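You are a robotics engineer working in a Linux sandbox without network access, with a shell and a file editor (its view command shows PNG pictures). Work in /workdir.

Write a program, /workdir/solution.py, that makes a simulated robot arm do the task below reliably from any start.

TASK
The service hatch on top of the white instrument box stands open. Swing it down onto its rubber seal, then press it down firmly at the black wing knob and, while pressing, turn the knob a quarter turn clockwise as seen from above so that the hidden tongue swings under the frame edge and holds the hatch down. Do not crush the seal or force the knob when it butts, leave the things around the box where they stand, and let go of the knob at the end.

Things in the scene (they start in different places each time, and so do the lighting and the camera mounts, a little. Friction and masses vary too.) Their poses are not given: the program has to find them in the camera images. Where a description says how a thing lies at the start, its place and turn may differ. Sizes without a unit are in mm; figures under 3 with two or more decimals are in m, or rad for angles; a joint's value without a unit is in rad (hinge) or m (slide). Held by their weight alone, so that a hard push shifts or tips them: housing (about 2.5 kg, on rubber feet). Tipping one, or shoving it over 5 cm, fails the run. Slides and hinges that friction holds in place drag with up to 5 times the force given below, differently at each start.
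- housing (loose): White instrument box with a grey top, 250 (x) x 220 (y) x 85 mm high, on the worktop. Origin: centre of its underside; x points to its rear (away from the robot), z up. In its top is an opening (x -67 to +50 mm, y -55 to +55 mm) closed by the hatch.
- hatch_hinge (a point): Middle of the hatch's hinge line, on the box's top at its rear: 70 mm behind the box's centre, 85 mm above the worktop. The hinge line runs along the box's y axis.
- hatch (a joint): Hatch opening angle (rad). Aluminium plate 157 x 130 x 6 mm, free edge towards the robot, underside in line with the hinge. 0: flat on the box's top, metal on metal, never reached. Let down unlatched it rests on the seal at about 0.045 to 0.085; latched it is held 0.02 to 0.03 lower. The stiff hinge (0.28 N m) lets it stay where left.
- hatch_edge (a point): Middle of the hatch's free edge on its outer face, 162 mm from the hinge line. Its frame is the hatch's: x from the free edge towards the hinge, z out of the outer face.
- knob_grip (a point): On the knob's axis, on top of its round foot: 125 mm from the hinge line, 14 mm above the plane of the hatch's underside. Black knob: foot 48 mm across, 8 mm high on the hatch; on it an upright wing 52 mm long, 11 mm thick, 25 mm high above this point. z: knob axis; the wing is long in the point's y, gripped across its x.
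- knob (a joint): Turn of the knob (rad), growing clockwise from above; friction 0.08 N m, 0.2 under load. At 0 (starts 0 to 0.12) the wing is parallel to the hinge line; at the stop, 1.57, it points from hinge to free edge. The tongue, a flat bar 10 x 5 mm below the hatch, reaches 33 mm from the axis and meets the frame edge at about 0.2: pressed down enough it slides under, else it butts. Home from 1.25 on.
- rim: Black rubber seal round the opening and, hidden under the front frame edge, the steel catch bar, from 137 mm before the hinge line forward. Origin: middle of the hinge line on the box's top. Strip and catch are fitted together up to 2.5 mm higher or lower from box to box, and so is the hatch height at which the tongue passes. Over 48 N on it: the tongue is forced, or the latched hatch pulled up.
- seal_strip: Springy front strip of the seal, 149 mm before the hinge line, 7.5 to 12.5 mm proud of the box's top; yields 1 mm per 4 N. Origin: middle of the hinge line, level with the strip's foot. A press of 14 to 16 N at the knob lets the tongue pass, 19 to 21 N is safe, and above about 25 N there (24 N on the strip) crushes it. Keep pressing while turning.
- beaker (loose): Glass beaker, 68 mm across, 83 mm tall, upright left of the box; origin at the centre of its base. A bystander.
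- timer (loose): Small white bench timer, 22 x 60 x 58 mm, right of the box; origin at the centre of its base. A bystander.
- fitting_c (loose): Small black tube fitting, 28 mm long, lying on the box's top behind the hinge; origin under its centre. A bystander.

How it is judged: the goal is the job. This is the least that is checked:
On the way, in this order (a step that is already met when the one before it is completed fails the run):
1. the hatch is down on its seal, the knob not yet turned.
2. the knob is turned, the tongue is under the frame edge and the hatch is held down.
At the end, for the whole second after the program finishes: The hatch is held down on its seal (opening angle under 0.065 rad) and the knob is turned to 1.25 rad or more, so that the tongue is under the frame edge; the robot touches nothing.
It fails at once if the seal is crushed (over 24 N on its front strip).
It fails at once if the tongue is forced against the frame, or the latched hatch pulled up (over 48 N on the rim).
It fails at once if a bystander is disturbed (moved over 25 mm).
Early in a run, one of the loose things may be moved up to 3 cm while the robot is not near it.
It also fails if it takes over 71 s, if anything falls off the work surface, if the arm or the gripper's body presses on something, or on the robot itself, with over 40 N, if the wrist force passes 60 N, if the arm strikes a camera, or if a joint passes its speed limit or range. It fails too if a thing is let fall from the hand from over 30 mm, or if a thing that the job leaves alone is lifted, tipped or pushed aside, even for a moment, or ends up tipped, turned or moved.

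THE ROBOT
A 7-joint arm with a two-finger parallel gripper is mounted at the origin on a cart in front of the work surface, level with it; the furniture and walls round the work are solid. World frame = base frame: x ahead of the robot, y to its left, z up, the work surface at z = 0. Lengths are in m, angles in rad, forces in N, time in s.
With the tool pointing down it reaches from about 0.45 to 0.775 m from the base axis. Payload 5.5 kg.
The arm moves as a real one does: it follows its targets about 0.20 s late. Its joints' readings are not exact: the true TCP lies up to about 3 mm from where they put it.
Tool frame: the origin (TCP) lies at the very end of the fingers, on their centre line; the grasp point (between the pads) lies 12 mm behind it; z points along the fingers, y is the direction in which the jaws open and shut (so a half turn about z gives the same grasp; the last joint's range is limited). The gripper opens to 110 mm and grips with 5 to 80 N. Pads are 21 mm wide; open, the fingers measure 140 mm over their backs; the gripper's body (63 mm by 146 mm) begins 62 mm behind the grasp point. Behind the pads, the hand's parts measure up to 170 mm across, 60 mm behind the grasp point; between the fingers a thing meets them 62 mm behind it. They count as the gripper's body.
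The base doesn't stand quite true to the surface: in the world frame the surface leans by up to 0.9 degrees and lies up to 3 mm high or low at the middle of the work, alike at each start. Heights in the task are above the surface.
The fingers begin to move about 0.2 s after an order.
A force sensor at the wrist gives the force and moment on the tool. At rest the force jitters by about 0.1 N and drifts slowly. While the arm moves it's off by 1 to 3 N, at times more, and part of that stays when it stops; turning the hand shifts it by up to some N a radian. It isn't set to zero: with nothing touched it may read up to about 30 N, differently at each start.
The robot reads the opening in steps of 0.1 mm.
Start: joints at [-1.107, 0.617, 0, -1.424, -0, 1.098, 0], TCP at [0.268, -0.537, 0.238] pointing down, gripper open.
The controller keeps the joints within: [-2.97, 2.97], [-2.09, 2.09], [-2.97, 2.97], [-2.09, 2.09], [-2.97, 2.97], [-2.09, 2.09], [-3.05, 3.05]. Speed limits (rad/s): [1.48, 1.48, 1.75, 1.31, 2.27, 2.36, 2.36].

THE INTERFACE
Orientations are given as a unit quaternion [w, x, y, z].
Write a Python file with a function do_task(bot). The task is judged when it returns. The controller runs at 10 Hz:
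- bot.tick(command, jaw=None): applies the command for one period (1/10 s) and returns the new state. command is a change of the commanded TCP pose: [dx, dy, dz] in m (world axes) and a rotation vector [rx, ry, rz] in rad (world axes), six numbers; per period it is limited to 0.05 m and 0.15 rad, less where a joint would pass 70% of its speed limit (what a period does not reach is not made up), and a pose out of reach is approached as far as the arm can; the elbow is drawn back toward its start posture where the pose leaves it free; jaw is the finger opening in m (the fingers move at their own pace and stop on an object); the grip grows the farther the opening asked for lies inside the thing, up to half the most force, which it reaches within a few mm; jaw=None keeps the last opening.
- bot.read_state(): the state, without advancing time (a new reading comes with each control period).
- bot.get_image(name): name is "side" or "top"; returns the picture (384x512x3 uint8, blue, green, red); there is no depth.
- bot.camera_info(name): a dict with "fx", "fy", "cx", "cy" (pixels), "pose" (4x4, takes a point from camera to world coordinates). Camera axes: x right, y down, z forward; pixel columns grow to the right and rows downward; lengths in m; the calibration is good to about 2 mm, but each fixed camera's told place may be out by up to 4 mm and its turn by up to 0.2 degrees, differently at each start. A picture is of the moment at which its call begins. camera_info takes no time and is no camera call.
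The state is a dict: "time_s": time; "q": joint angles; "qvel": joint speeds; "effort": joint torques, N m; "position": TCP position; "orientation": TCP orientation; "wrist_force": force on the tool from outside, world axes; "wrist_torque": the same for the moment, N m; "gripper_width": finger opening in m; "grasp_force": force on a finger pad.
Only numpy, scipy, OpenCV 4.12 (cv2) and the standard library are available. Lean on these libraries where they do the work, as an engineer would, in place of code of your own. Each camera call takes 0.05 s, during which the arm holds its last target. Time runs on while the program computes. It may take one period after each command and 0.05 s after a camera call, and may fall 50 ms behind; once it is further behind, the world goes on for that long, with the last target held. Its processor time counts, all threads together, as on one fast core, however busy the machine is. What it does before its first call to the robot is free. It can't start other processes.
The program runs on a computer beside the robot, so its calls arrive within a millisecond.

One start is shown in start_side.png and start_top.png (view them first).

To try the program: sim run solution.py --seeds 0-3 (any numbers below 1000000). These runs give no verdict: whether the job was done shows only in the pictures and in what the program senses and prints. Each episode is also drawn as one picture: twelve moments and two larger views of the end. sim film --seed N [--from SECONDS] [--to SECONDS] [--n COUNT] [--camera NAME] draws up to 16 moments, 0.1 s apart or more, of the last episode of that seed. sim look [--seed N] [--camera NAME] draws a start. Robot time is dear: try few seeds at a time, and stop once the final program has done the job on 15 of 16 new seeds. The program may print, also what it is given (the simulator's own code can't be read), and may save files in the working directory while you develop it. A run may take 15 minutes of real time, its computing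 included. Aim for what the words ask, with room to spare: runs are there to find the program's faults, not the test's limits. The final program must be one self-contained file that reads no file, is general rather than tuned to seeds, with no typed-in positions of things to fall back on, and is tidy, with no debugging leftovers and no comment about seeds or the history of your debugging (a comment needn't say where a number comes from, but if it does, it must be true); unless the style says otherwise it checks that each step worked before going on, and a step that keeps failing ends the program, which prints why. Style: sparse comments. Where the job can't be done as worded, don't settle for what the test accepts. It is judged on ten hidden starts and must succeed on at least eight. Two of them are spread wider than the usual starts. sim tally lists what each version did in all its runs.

View /workdir/start_side.png

View /workdir/start_top.png

```bash
cd /workdir; ls -la; sim --help; python3 -V; nproc
```

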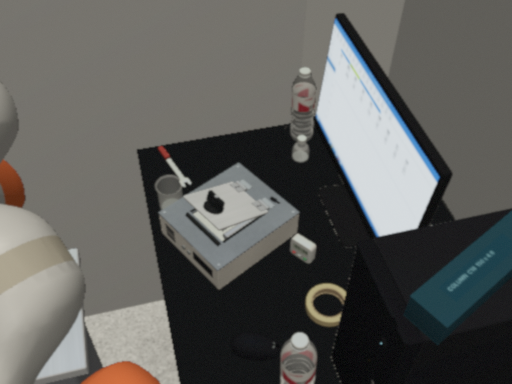

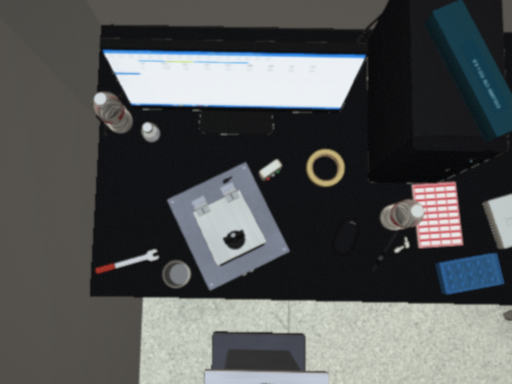

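```text
total 496
drwxr-xr-x  3 agent agent   4096 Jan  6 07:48 .
drwxr-xr-x 23 root  root    4096 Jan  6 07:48 ..
drwxr-xr-x  2 agent agent   4096 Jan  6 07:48 pics
-rw-r--r--  1 agent agent 246717 Jan  1  1970 start_side.png
-rw-r--r--  1 agent agent 243347 Jan  1  1970 start_top.png
usage: sim [-h] {run,look,film,tally} ...

positional arguments:
  {run,look,film,tally}

options:
  -h, --help            show this help message and exit
Python 3.13.15
4
```

```bash
cd /workdir; sim run --help; sim look --help; sim film --help; sim tally --help; for s in 0 1 2 3 4 5; do sim look --seed $s; done; ls pics
```

```text
usage: sim run [-h] [--seeds SEEDS] [--film] program

positional arguments:
  program

options:
  -h, --help     show this help message and exit
  --seeds SEEDS
  --film
usage: sim look [-h] [--seed SEED] [--camera CAMERA]

options:
  -h, --help       show this help message and exit
  --seed SEED
  --camera CAMERA
usage: sim film [-h] [--seed SEED] [--from START] [--to STOP] [--n N]
                [--camera CAMERA]

options:
  -h, --help       show this help message and exit
  --seed SEED
  --from START
  --to STOP
  --n N
  --camera CAMERA
usage: sim tally [-h] [program]

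positional arguments:
  program

options:
  -h, --help  show this help message and exit
picture: /workdir/pics/look_1.png
picture: /workdir/pics/look_2.png
picture: /workdir/pics/look_3.png
picture: /workdir/pics/look_4.png
picture: /workdir/pics/look_5.png
picture: /workdir/pics/look_6.png
look_1.png
look_2.png
look_3.png
look_4.png
look_5.png
look_6.png
```

View /workdir/pics/look_1.png

```bash
cd /workdir; python3 -c "
import cv2,glob
for f in sorted(glob.glob('pics/*')): print(f,cv2.imread(f).shape)"
```

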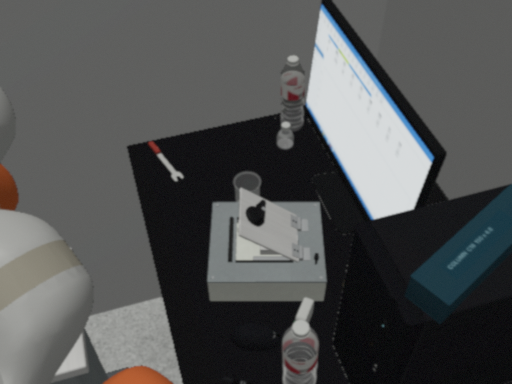

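```text
pics/look_1.png (384, 512, 3)
pics/look_2.png (384, 512, 3)
pics/look_3.png (384, 512, 3)
pics/look_4.png (384, 512, 3)
pics/look_5.png (384, 512, 3)
pics/look_6.png (384, 512, 3)
```

```bash
cd /workdir; mkdir -p data; cat > cap.py <<'E'
import numpy as np, pickle, os, glob
def do_task(bot):
    d={'state':bot.read_state()}
    for n in('side','top'):
        d[n]=[bot.get_image(n) for _ in range(3)]; d[n+'_info']=bot.camera_info(n)
    print(d['state'],d['side_info'],d['top_info'])
    import hashlib
    h=hashlib.md5(np.array(d['side_info']['pose']).tobytes()).hexdigest()[:6]
    print('H',h)
    pickle.dump(d,open(f'/workdir/data/c_{h}.pkl','wb'))
E
time sim run cap.py --seeds 0-11 > cap.log; head -60 cap.log; grep -E "^ *H |seed" cap.log; ls data
```

```text
seed 0: ran (1.6 s)
  peaks (forces smoothed over 0.04 s; joint_speed as a share of its limit): {'wrist_N': 0.03, 'joint_speed': 0.0}
  printed:
    {'time_s': 0.0, 'q': array([-1.10700228e+00,  6.17298794e-01,  4.38010982e-06, -1.42439861e+00,
           -4.42932028e-08,  1.09829191e+00,  4.44119952e-06]), 'qvel': array([-0.00204626, -0.00069571, -0.00141557, -0.00030383,  0.00082037,
            0.00273412,  0.00034936]), 'effort': array([-1.37306419e-01, -6.06808652e+01, -5.18783299e-01,  2.45569713e+01,
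           -6.30405303e-01,  3.13714617e-02,  2.32290989e-02]), 'position': array([ 0.2684219 , -0.53664187,  0.23751147]), 'orientation': array([ 6.82627640e-04,  5.25669021e-01,  8.50688802e-01, -4.20347250e-04]), 'wrist_force': array([  4.40346186,   8.3475267 , -13.97471168]), 'wrist_torque': array([ 0.30798027, -0.28206911, -0.07307369]), 'grasp_force': 0.0, 'gripper_width': 0.11043300000000002} {'fx': 580.7910553368946, 'fy': 580.7910553368946, 'cx': 253.1969261888, 'cy': 195.39181090117955, 'pose': array([[ 0.95555698, -0.22580293,  0.189536  ,  0.32851549],
           [-0.29477265, -0.72207278,  0.62587538, -0.74904931],
           [-0.0044657 , -0.65392962, -0.75654221,  1.12669666],
           [ 0.        ,  0.        ,  0.        ,  1.        ]])} {'fx': 546.9891406840397, 'fy': 546.9891406840397, 'cx': 241.30038599321674, 'cy': 196.31067340548873, 'pose': array([[ 0.00400004, -0.98992678,  0.14152375,  0.40836099],
           [-0.99989797, -0.0059002 , -0.0130094 ,  0.11373192],
           [ 0.01371337, -0.14145727, -0.98984937,  1.43663324],
           [ 0.        ,  0.        ,  0.        ,  1.        ]])}
    H e63e80
seed 1: ran (1.6 s)
  peaks (forces smoothed over 0.04 s; joint_speed as a share of its limit): {'wrist_N': 0.03, 'joint_speed': 0.0}
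  printed:
    {'time_s': 0.0, 'q': array([-1.10699944e+00,  6.17301399e-01,  4.16545285e-07, -1.42440144e+00,
            7.58565839e-07,  1.09829943e+00, -1.17642373e-06]), 'qvel': array([-1.77774781e-03, -1.37885608e-05,  2.08767258e-03,  1.28467274e-03,
            1.05086008e-03,  1.34033565e-03,  8.75424906e-04]), 'effort': array([-1.33919136e-01, -6.06556606e+01, -5.06666530e-01,  2.45869746e+01,
           -6.07953367e-01,  4.10517933e-02,  2.28344627e-02]), 'position': array([ 0.26841994, -0.53663864,  0.23750889]), 'orientation': array([ 6.76702630e-04,  5.25666954e-01,  8.50690085e-01, -4.17616939e-04]), 'wrist_force': array([ 1.21105722, -8.04059516, -3.60579849]), 'wrist_torque': array([-0.09797385, -0.02277319,  0.00352293]), 'grasp_force': 0.0, 'gripper_width': 0.11043300000000002} {'fx': 580.7910553368946, 'fy': 580.7910553368946, 'cx': 253.1969261888, 'cy': 195.39181090117955, 'pose': array([[ 0.96240548, -0.20823815,  0.17439201,  0.34586204],
           [-0.27158831, -0.74706413,  0.60674128, -0.74358481],
           [ 0.00393533, -0.63129396, -0.77553365,  1.14973387],
           [ 0.        ,  0.        ,  0.        ,  1.        ]])} {'fx': 546.9891406840397, 'fy': 546.9891406840397, 'cx': 241.30038599321674, 'cy': 196.31067340548873, 'pose': array([[-0.0193721 , -0.99295013,  0.11693916,  0.41063285],
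           [-0.99966438,  0.01722413, -0.01935099,  0.10225386],
           [ 0.01720039, -0.11727479, -0.99295054,  1.43388723],
           [ 0.        ,  0.        ,  0.        ,  1.        ]])}
    H 922055
seed 2: ran (1.6 s)
  peaks (forces smoothed over 0.04 s; joint_speed as a share of its limit): {'wrist_N': 0.03, 'joint_speed': 0.0}
  printed:
    {'time_s': 0.0, 'q': array([-1.10699561e+00,  6.17301496e-01,  2.24447064e-06, -1.42439888e+00,
           -2.33357354e-06,  1.09830171e+00,  7.17667543e-07]), 'qvel': array([ 0.00093458,  0.00071883,  0.00120554, -0.00164247,  0.00082419,
            0.00040342,  0.00030783]), 'effort': array([-1.37761119e-01, -6.06787955e+01, -5.44336795e-01,  2.45566964e+01,
           -6.23500235e-01,  3.30820619e-02, -4.03365925e-03]), 'position': array([ 0.26842245, -0.53663798,  0.23750975]), 'orientation': array([ 6.76337621e-04,  5.25664901e-01,  8.50691354e-01, -4.18385090e-04]), 'wrist_force': array([ -0.33027189,  -2.99601061, -12.0147164 ]), 'wrist_torque': array([-0.03870953,  0.17343013, -0.04333153]), 'grasp_force': 0.0, 'gripper_width': 0.11043300000000002} {'fx': 580.7910553368946, 'fy': 580.7910553368946, 'cx': 253.1969261888, 'cy': 195.39181090117955, 'pose': array([[ 9.60217396e-01, -2.09961440e-01,  1.84116119e-01,
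             3.50428593e-01],
           [-2.79251237e-01, -7.19259247e-01,  6.36148475e-01,
            -7.49929612e-01],
           [-1.13942860e-03, -6.62255486e-01, -7.49277234e-01,
             1.14457553e+00],
           [ 0.00000000e+00,  0.00000000e+00,  0.00000000e+00,
             1.00000000e+00]])} {'fx': 546.9891406840397, 'fy': 546.9891406840397, 'cx': 241.30038599321674, 'cy': 196.31067340548873, 'pose': array([[-0.0289143 , -0.9901767 ,  0.13679937,  0.39494327],
           [-0.99956846,  0.02793229, -0.00909307,  0.09599235],
           [ 0.00518263, -0.13700326, -0.99055704,  1.46047366],
           [ 0.        ,  0.        ,  0.        ,  1.        ]])}
    H c7b6c8
seed 3: ran (1.6 s)
  peaks (forces smoothed over 0.04 s; joint_speed as a share of its limit): {'wrist_N': 0.03, 'joint_speed': 0.0}
  printed:
    {'time_s': 0.0, 'q': array([-1.10699837e+00,  6.17300985e-01, -5.94204454e-07, -1.42439920e+00,
            4.58373432e-06,  1.09829793e+00,  1.61386334e-06]), 'qvel': array([-2.38920834e-05,  1.08123052e-03, -2.57226307e-04, -1.21494866e-03,
           -6.54171055e-05, -1.17069080e-03,  6.83707436e-05]), 'effort': array([-1.12171882e-01, -6.06680323e+01, -5.31177752e-01,  2.45336782e+01,
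           -6.24155508e-01,  4.77114433e-02,  2.80947701e-02]), 'position': array([ 0.26842155, -0.53663953,  0.23750994]), 'orientation': array([ 6.79211380e-04,  5.25668775e-01,  8.50688958e-01, -4.17506870e-04]), 'wrist_force': array([3.9652083 , 0.04655095, 0.49236627]), 'wrist_torque': array([ 0.00252056, -0.05267349, -0.03600733]), 'grasp_force': 0.0, 'gripper_width': 0.11043300000000002} {'fx': 580.7910553368946, 'fy': 580.7910553368946, 'cx': 253.1969261888, 'cy': 195.39181090117955, 'pose': array([[ 0.96409803, -0.18049076,  0.19477699,  0.32806407],
           [-0.26381897, -0.73456261,  0.62515384, -0.75332226],
           [ 0.03024141, -0.65409545, -0.75580725,  1.14078649],
           [ 0.        ,  0.        ,  0.        ,  1.        ]])} {'fx': 546.9891406840397, 'fy': 546.9891406840397, 'cx': 241.30038599321674, 'cy': 196.31067340548873, 'pose': array([[-0.01251816, -0.99215352,  0.12439727,  0.41046227],
           [-0.99990249,  0.01165061, -0.00769915,  0.09538876],
           [ 0.00618944, -0.12448152, -0.99220262,  1.45594042],
           [ 0.        ,  0.        ,  0.        ,  1.        ]])}
    H ab5fdc
seed 0: ran (1.6 s)
    H e63e80
seed 1: ran (1.6 s)
    H 922055
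seed 2: ran (1.6 s)
    H c7b6c8
seed 3: ran (1.6 s)
    H ab5fdc
seed 4: ran (1.6 s)
    H d5dfdf
seed 5: ran (1.6 s)
    H 8a83f0
seed 6: ran (1.6 s)
    H 2fcde0
seed 7: ran (1.6 s)
    H 5b6d32
seed 8: ran (1.6 s)
    H 32942b
seed 9: ran (1.6 s)
    H da25aa
seed 10: ran (1.6 s)
    H ae27f4
seed 11: ran (1.6 s)
    H c31de2
c_2fcde0.pkl
c_32942b.pkl
c_5b6d32.pkl
c_8a83f0.pkl
c_922055.pkl
c_ab5fdc.pkl
c_ae27f4.pkl
c_c31de2.pkl
c_c7b6c8.pkl
c_d5dfdf.pkl
c_da25aa.pkl
c_e63e80.pkl

real	0m22.691s
user	0m0.047s
sys	0m0.004s
```

```bash
cd /workdir; i=0; for h in $(grep -E "^ *H " cap.log | awk '{print $2}'); do mv data/c_$h.pkl data/s$i.pkl; i=$((i+1)); done; tail -5 cap.log
cat > mont.py <<'E'
import pickle,cv2,numpy as np
for n,(x0,y0,w,h) in dict(top=(140,120,220,200),side=(130,130,240,200)).items():
    T=[]
    for s in range(12):
        d=pickle.load(open(f'data/s{s}.pkl','rb'))
        im=d[n][0][y0:y0+h,x0:x0+w]
        T.append(cv2.resize(im,None,fx=2,fy=2,interpolation=cv2.INTER_CUBIC))
    cv2.imwrite(f'm_{n}.png',np.vstack([np.hstack(T[i:i+4]) for i in (0,4,8)]))
    print(np.std(d[n][0].astype(float)-d[n][1]))
E
python3 mont.py
```

View /workdir/m_top.png

View /workdir/m_side.png

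```text
           [-0.99988211, -0.01128968, -0.01040709,  0.0998264 ],
           [ 0.0120719 , -0.15915472, -0.98717984,  1.43085166],
           [ 0.        ,  0.        ,  0.        ,  1.        ]])}
    H c31de2
12 run
1.3621369982683371
1.4738878702056644
```

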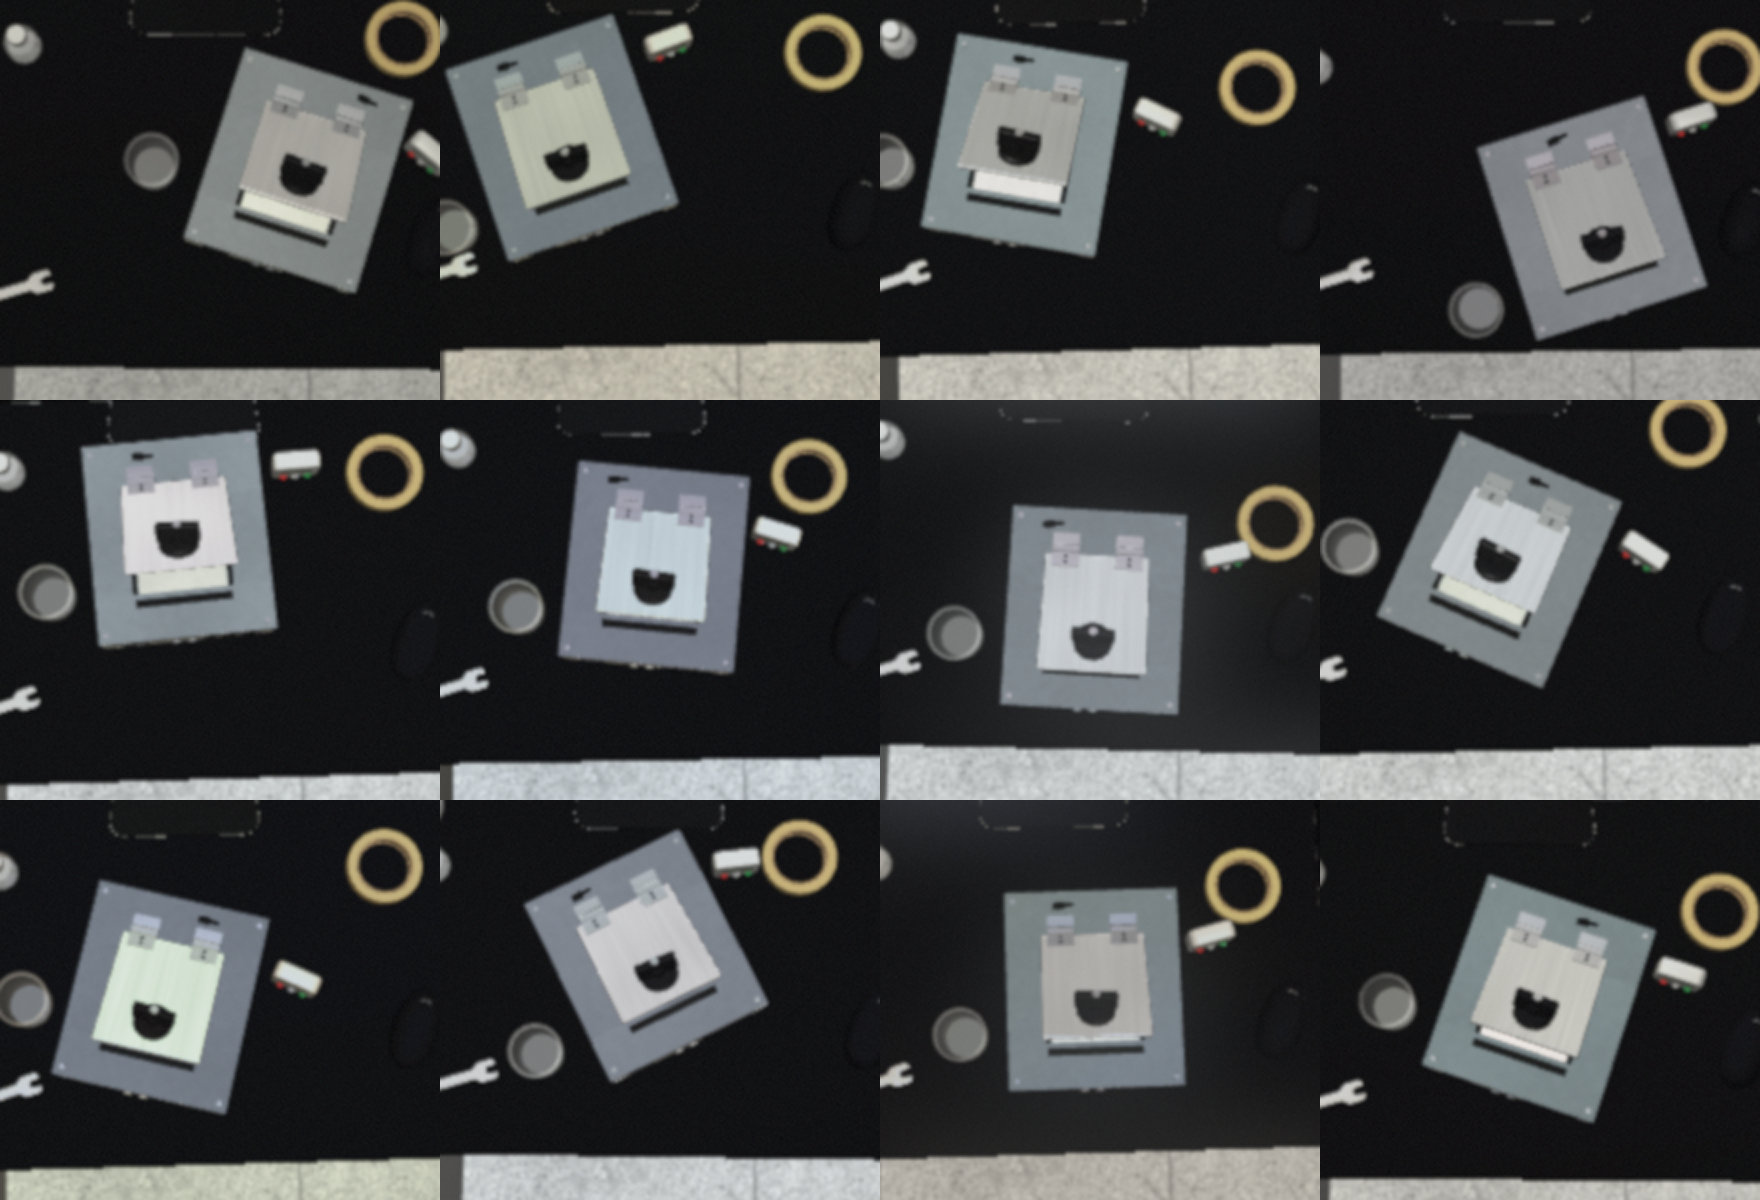

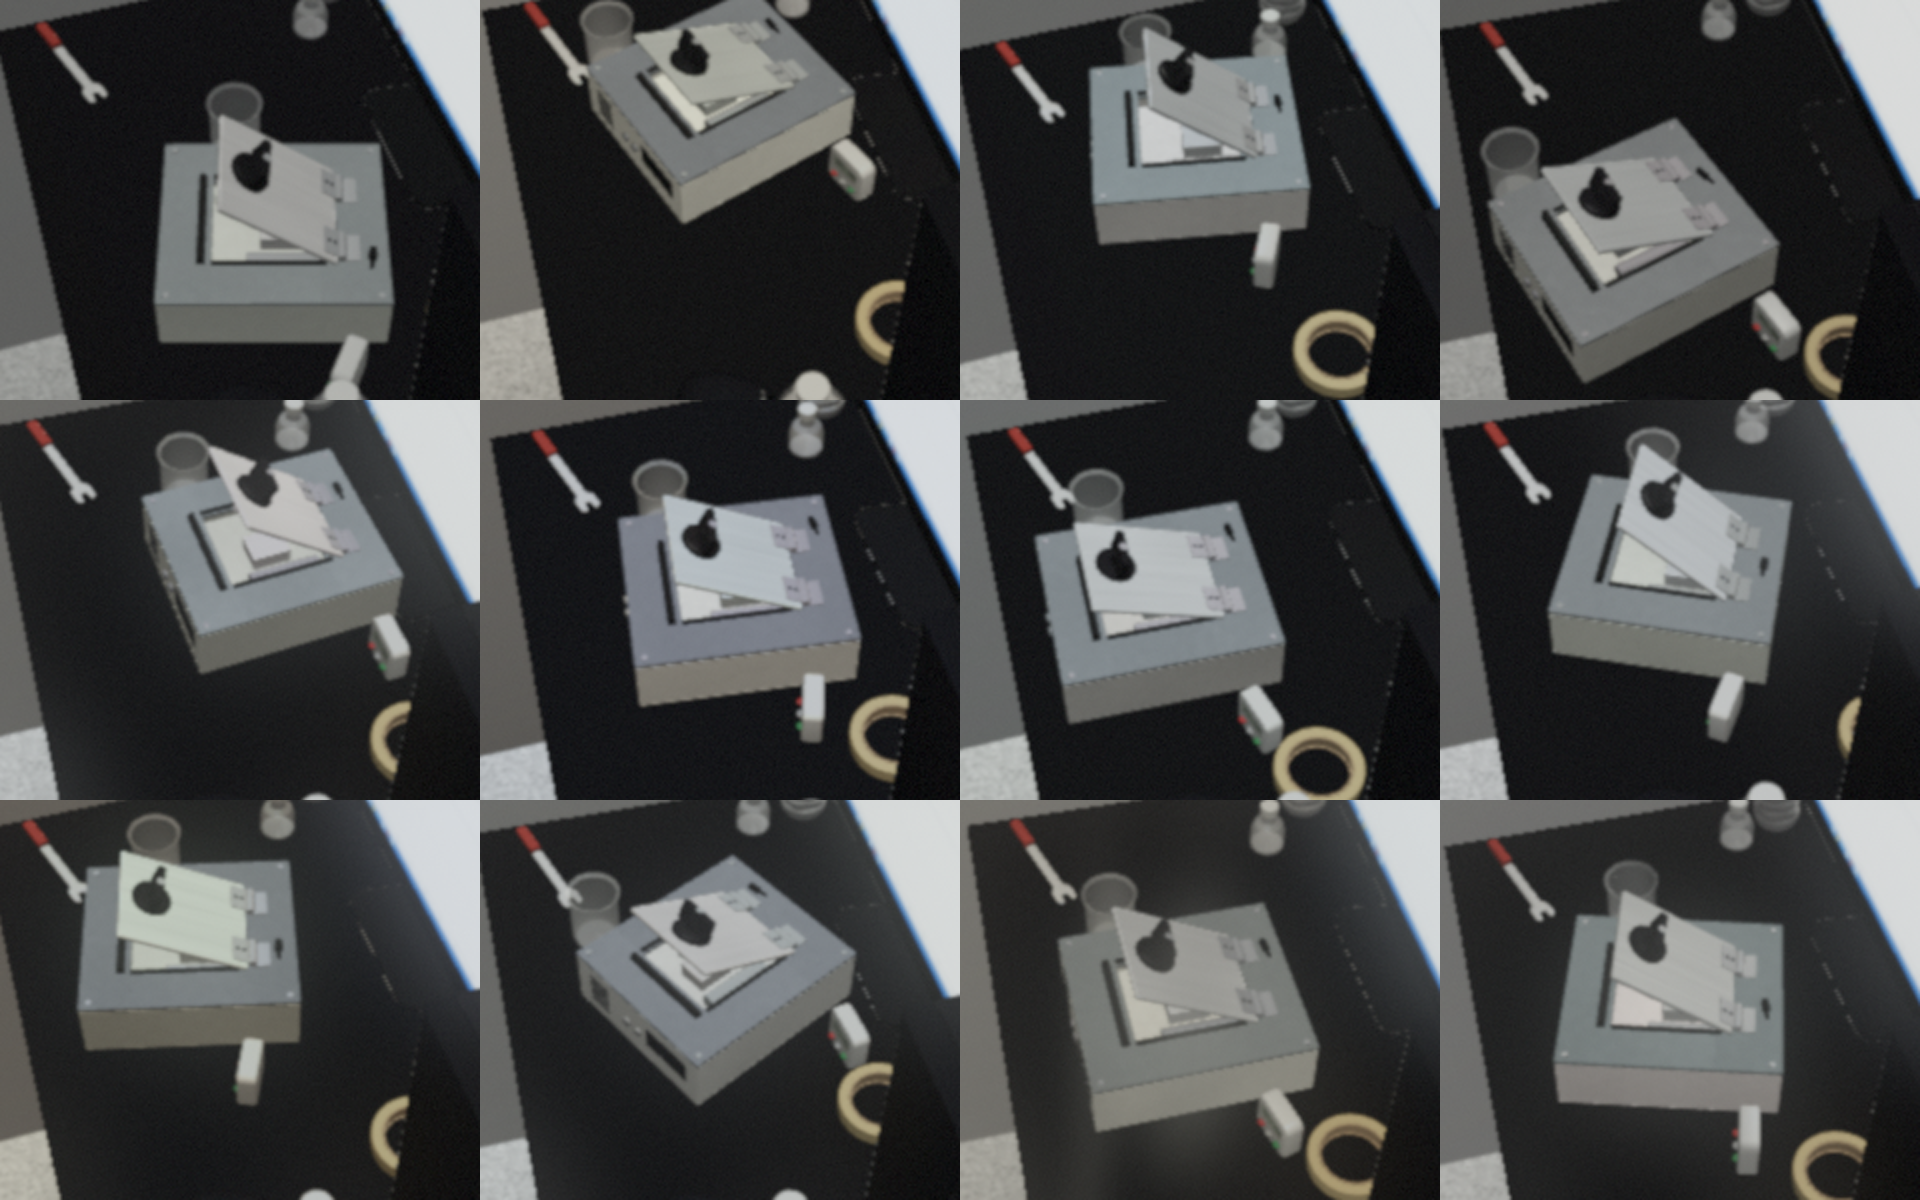

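```bash
cd /workdir; cat > vis.py <<'E'
import cv2
import numpy as np
from scipy.ndimage import map_coordinates
from scipy.optimize import least_squares
from scipy.spatial.transform import Rotation

CAMERAS = ("top", "side")
UP = np.array([0.0, 0.0, 1.0])

BOX_HALF = np.array([0.125, 0.110])
BOX_HEIGHT = 0.085
HINGE_BACK = 0.070
HATCH_REACH, HATCH_HALF, HATCH_THICK = 0.162, 0.065, 0.006
KNOB_REACH, FOOT_RADIUS, FOOT_TOP = 0.125, 0.024, 0.014
WING_LENGTH, WING_THICK, WING_HEIGHT = 0.052, 0.011, 0.025


class Failure(Exception):
    pass


def yawed(angle):
    return Rotation.from_rotvec(angle * UP)


class Box:
    """The housing's pose: centre of its underside and turn about the vertical."""

    def __init__(self, x, y, z, yaw):
        self.origin, self.yaw = np.array([x, y, z]), yaw
        self.axes = yawed(yaw).as_matrix()

    def point(self, local):
        return self.origin + np.asarray(local) @ self.axes.T

    def corners(self):
        return self.point([[i * BOX_HALF[0], j * BOX_HALF[1], z]
                           for i in (-1, 1) for j in (-1, 1) for z in (0, BOX_HEIGHT)])

    def on_hatch(self, angle, spots):
        """World places of spots given as (from the hinge line, along it, above the underside)."""
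        r, y, h = np.asarray(spots, float).T
        c, s = np.cos(angle), np.sin(angle)
        return self.point(np.stack([HINGE_BACK - r * c + h * s, y, BOX_HEIGHT + r * s + h * c], -1))


class View:
    """One grey picture with its calibration. `shift` absorbs the calibration's error."""

    def __init__(self, image, info):
        self.grey = cv2.cvtColor(image, cv2.COLOR_BGR2GRAY).astype(np.float32)
        self.pose = np.array(info["pose"])
        self.focal = np.array([info["fx"], info["fy"]])
        self.centre = np.array([info["cx"], info["cy"]])
        self.shift = np.zeros(2)

    def project(self, points):
        p = (points - self.pose[:3, 3]) @ self.pose[:3, :3]
        return p[..., :2] / p[..., 2:] * self.focal + self.centre + self.shift

    def sample(self, pixels):
        return map_coordinates(self.grey, [pixels[..., 1], pixels[..., 0]], order=1, mode="nearest")


def search_box(view):
    """Rough pose: the box-sized rectangle that is brighter than its surround on all four sides."""
    cell = 0.004
    xs, ys = np.arange(0.25, 1.05, cell), np.arange(-0.55, 0.65, cell)
    grid = np.stack(np.meshgrid(xs, ys, [BOX_HEIGHT], indexing="ij"), -1)[:, :, 0]
    plan = np.clip(view.sample(view.project(grid)), 0, 110)
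    u, v = np.meshgrid(*[np.arange(-46, 47) * cell] * 2, indexing="ij")
    best = (-np.inf, None)
    for yaw in np.radians(np.arange(-72, 73, 4)):
        a, b = u * np.cos(yaw) + v * np.sin(yaw), v * np.cos(yaw) - u * np.sin(yaw)
        sides = []
        for across, along, (depth, width) in ((a, b, BOX_HALF), (b, a, BOX_HALF[::-1])):
            out = across - depth
            kernel = -np.sign(out) * ((abs(out) < 0.014) & (abs(along) < width))
            kernel = np.where(kernel > 0, 1 / (kernel > 0).sum(), kernel / (kernel < 0).sum())
            sides += [cv2.filter2D(plan, -1, k) for k in (kernel, kernel[::-1, ::-1].copy())]
        score = np.mean(sides, 0) + np.min(sides, 0)
        i, j = np.unravel_index(score.argmax(), score.shape)
        if score[i, j] > best[0]:
            best = (score[i, j], Box(xs[i], ys[j], 0.0, yaw))
    return best[1]


def outline_points(view, box, reach):
    """Bright-to-dark steps near the box's silhouette: pixels, with the corners of their edges."""
    corners = view.project(box.corners())
    hull = cv2.convexHull(corners.astype(np.float32), returnPoints=False).ravel()
    offsets = np.arange(-reach, reach + 0.1, 0.25)
    pixels, ends, tried = [], [], 0
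    for i, j in zip(hull, np.roll(hull, -1)):
        edge = corners[j] - corners[i]
        length = np.linalg.norm(edge)
        normal = np.array([edge[1], -edge[0]]) / length
        for base in corners[i] + np.outer(np.arange(4, length - 4, 2) / length, edge):
            tried += 1
            line = base + np.outer(offsets, normal)
            drop = view.sample(line - normal) - view.sample(line + normal)
            k = drop.argmax()
            if drop[k] > 18 and 0 < k < len(offsets) - 1:
                weight = np.clip(drop - 0.6 * drop[k], 0, None) * (abs(offsets - offsets[k]) < 2)
                pixels.append(weight @ line / weight.sum())
                ends.append((i, j))
    return np.reshape(pixels, (-1, 2)), np.reshape(ends, (-1, 2)).astype(int), tried


def fit_box(views, box):
    """Refine the pose on the silhouette in all views; also gives each view's share of matches."""
    def unpack(p):
        for view, shift in zip(views, p[4:].reshape(-1, 2)):
            view.shift = shift
        return Box(*p[:4])

    def misses(view, box, pixels, ends):
        a, b = view.project(box.corners())[ends.T]
        edge, off = b - a, pixels - a
        return (edge[:, 0] * off[:, 1] - edge[:, 1] * off[:, 0]) / np.linalg.norm(edge, axis=1)

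    def residuals(p):
        box = unpack(p)
        return np.concatenate([misses(v, box, *f[:2]) for v, f in zip(views, found)]
                              + [0.3 * p[4:], [200 * p[2]]])

    p = np.r_[box.origin, box.yaw, np.zeros(2 * len(views))]
    for reach in (7, 3, 2):
        found = [outline_points(view, unpack(p), reach) for view in views]
        p = least_squares(residuals, p, loss="soft_l1", f_scale=0.5, x_scale="jac", max_nfev=25).x
    box = unpack(p)
    return box, [np.sum(abs(misses(v, box, *f[:2])) < 1) / f[2] for v, f in zip(views, found)]


def knob_match(view, box, angle, turn):
    """Correlation of the picture with a dark knob on a light hatch."""
    ring = np.linspace(0, 2 * np.pi, 20, endpoint=False)
    foot = [[KNOB_REACH + FOOT_RADIUS * np.cos(a), FOOT_RADIUS * np.sin(a), h]
            for a in ring for h in (HATCH_THICK, FOOT_TOP)]
    c, s = np.cos(turn), np.sin(turn)
    wing = [[KNOB_REACH + a * c - b * s, a * s + b * c, h]
            for a in (-WING_THICK / 2, WING_THICK / 2) for b in (-WING_LENGTH / 2, WING_LENGTH / 2)
            for h in (FOOT_TOP, FOOT_TOP + WING_HEIGHT)]
    plate = [[r, y, HATCH_THICK] for r in (0.06, HATCH_REACH - 0.003) for y in (-0.06, 0.06)]
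    shapes = [view.project(box.on_hatch(angle, spots)) for spots in (foot, wing, plate)]
    corner = np.floor(np.vstack(shapes).min(0)).astype(int) - 2
    size = np.ceil(np.vstack(shapes).max(0)).astype(int) + 3 - corner

    def draw(*parts):
        mask = np.zeros(4 * size[::-1], np.float32)
        for part in parts:
            hull = cv2.convexHull((((part - corner) * 4 + 1.5) * 16).astype(np.int32))
            cv2.fillConvexPoly(mask, hull, 1.0, shift=4)
        return cv2.resize(mask, tuple(size), interpolation=cv2.INTER_AREA)

    dark, inside = cv2.GaussianBlur(draw(*shapes[:2]), (0, 0), 0.8), draw(*shapes) > 0.5
    patch = cv2.getRectSubPix(view.grey, tuple(size), tuple(corner + (size - 1) / 2))
    return -np.corrcoef(dark[inside], patch[inside] + 1e-3 * dark[inside])[0, 1]


def best_of(values, score):
    scores = [score(value) for value in values]
    return values[np.argmax(scores)], max(scores)


def fit_hatch(views, box):
    def score(angle):
        return np.mean([knob_match(view, box, angle, 0.06) for view in views])

    angle, _ = best_of(np.arange(0.03, 1.4, 0.04), score)
    return best_of(angle + np.arange(-0.04, 0.041, 0.005), score)
E
cat > tv.py <<'E'
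import pickle,time,sys
from vis import *
T={n:[] for n in CAMERAS}
for s in range(12):
    d=pickle.load(open(f'data/s{s}.pkl','rb'))
    V=[View(d[n][0],d[n+'_info']) for n in CAMERAS]
    t=time.process_time();b0=search_box(V[0]);t1=time.process_time();b,q=fit_box(V,b0);t2=time.process_time();a,sc=fit_hatch(V,b);t3=time.process_time()
    tn,_=best_of(np.arange(-.3,.4,.02),lambda k:np.mean([knob_match(v,b,a,k) for v in V]))
    print(s,b0.origin.round(3),b.origin.round(4),round(b.yaw,3),np.round(q,2),[v.shift.round(1) for v in V],round(a,3),round(sc,2),round(tn,2),np.round([t1-t,t2-t1,t3-t2],2))
    for n,v in zip(CAMERAS,V):
        c=v.project(b.point([0,0,.085])).astype(int)-70
        im=cv2.resize(d[n][0][c[1]:c[1]+140,c[0]:c[0]+140],None,fx=4,fy=4,interpolation=cv2.INTER_CUBIC)
        P=np.vstack([b.corners(),b.on_hatch(a,[[r,y,.006] for r in(.005,.162) for y in(-.065,.065)]+[[.125,0,.039],[.125,.026,.039],[.125,-.026,.039]])])
        for p in v.project(P): cv2.circle(im,tuple((((p-c)+.5)*4-.5).round().astype(int)),2,(0,0,255),-1)
        T[n].append(im)
cv2.imwrite('m.png',np.vstack([np.hstack(T['top'][:3]),np.hstack(T['side'][:3]),np.hstack(T['side'][8:11])]))
E
python3 tv.py
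```

View /workdir/m.png

```text
0 [ 0.582 -0.022  0.   ] [ 0.5798 -0.01    0.0108] -0.307 [0.99 0.88] [array([ 5.3, -1.4]), array([0.8, 5. ])] 0.63 0.96 0.18 [0.74 0.09 0.07]
1 [0.594 0.178 0.   ] [0.5905 0.1866 0.0038] 0.317 [0.97 0.89] [array([ 3.5, -1.3]), array([4.5, 3.9])] 0.375 0.96 0.1 [0.76 0.09 0.07]
2 [0.598 0.158 0.   ] [0.5929 0.1625 0.009 ] -0.197 [0.98 0.78] [array([ 2.4, -2.8]), array([2.1, 0.1])] 0.66 0.95 0.18 [0.77 0.09 0.07]
3 [0.502 0.002 0.   ] [0.4998 0.0258 0.016 ] 0.296 [1.   0.91] [array([ 9.6, -0.5]), array([ 3.9, 10.4])] 0.425 0.96 0.16 [0.76 0.1  0.08]
4 [0.63  0.106 0.   ] [0.6298 0.1118 0.0015] 0.075 [0.94 0.87] [array([ 2.2, -1. ]), array([2.5, 2.3])] 0.67 0.96 0.22 [0.76 0.1  0.07]
5 [0.578 0.066 0.   ] [0.5729 0.071  0.0077] -0.113 [0.98 0.83] [array([ 1.8, -2.2]), array([2. , 0.7])] 0.465 0.96 0.18 [0.75 0.09 0.07]
6 [0.51  0.058 0.   ] [0.5158 0.0772 0.0122] -0.032 [0.98 0.89] [array([6.7, 3.2]), array([0.7, 5.6])] 0.33 0.96 0.1 [0.76 0.09 0.07]
7 [0.57  0.086 0.   ] [0.5627 0.1066 0.0104] -0.424 [0.98 0.88] [array([ 7.9, -2.6]), array([4.1, 5.5])] 0.68 0.95 0.18 [0.75 0.1  0.07]
8 [0.542 0.126 0.   ] [0.5432 0.1456 0.0127] -0.253 [0.98 0.87] [array([8.1, 0. ]), array([3.3, 7.5])] 0.41 0.96 0.14 [0.75 0.09 0.07]
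9 [0.59  0.094 0.   ] [0.5844 0.1173 0.0079] 0.475 [0.98 0.9 ] [array([ 8.4, -2.7]), array([1.6, 6.9])] 0.435 0.96 0.14 [0.77 0.09 0.07]
10 [0.542 0.05  0.   ] [0.5445 0.0743 0.0069] 0.009 [0.98 0.82] [array([9.6, 1.2]), array([0.2, 7.1])] 0.52 0.98 0.1 [0.67 0.06 0.05]
11 [0.55  0.066 0.   ] [0.5585 0.0772 0.0102] -0.314 [0.99 0.86] [array([5.2, 2.9]), array([1. , 3.5])] 0.55 0.96 0.14 [0.61 0.06 0.05]
```

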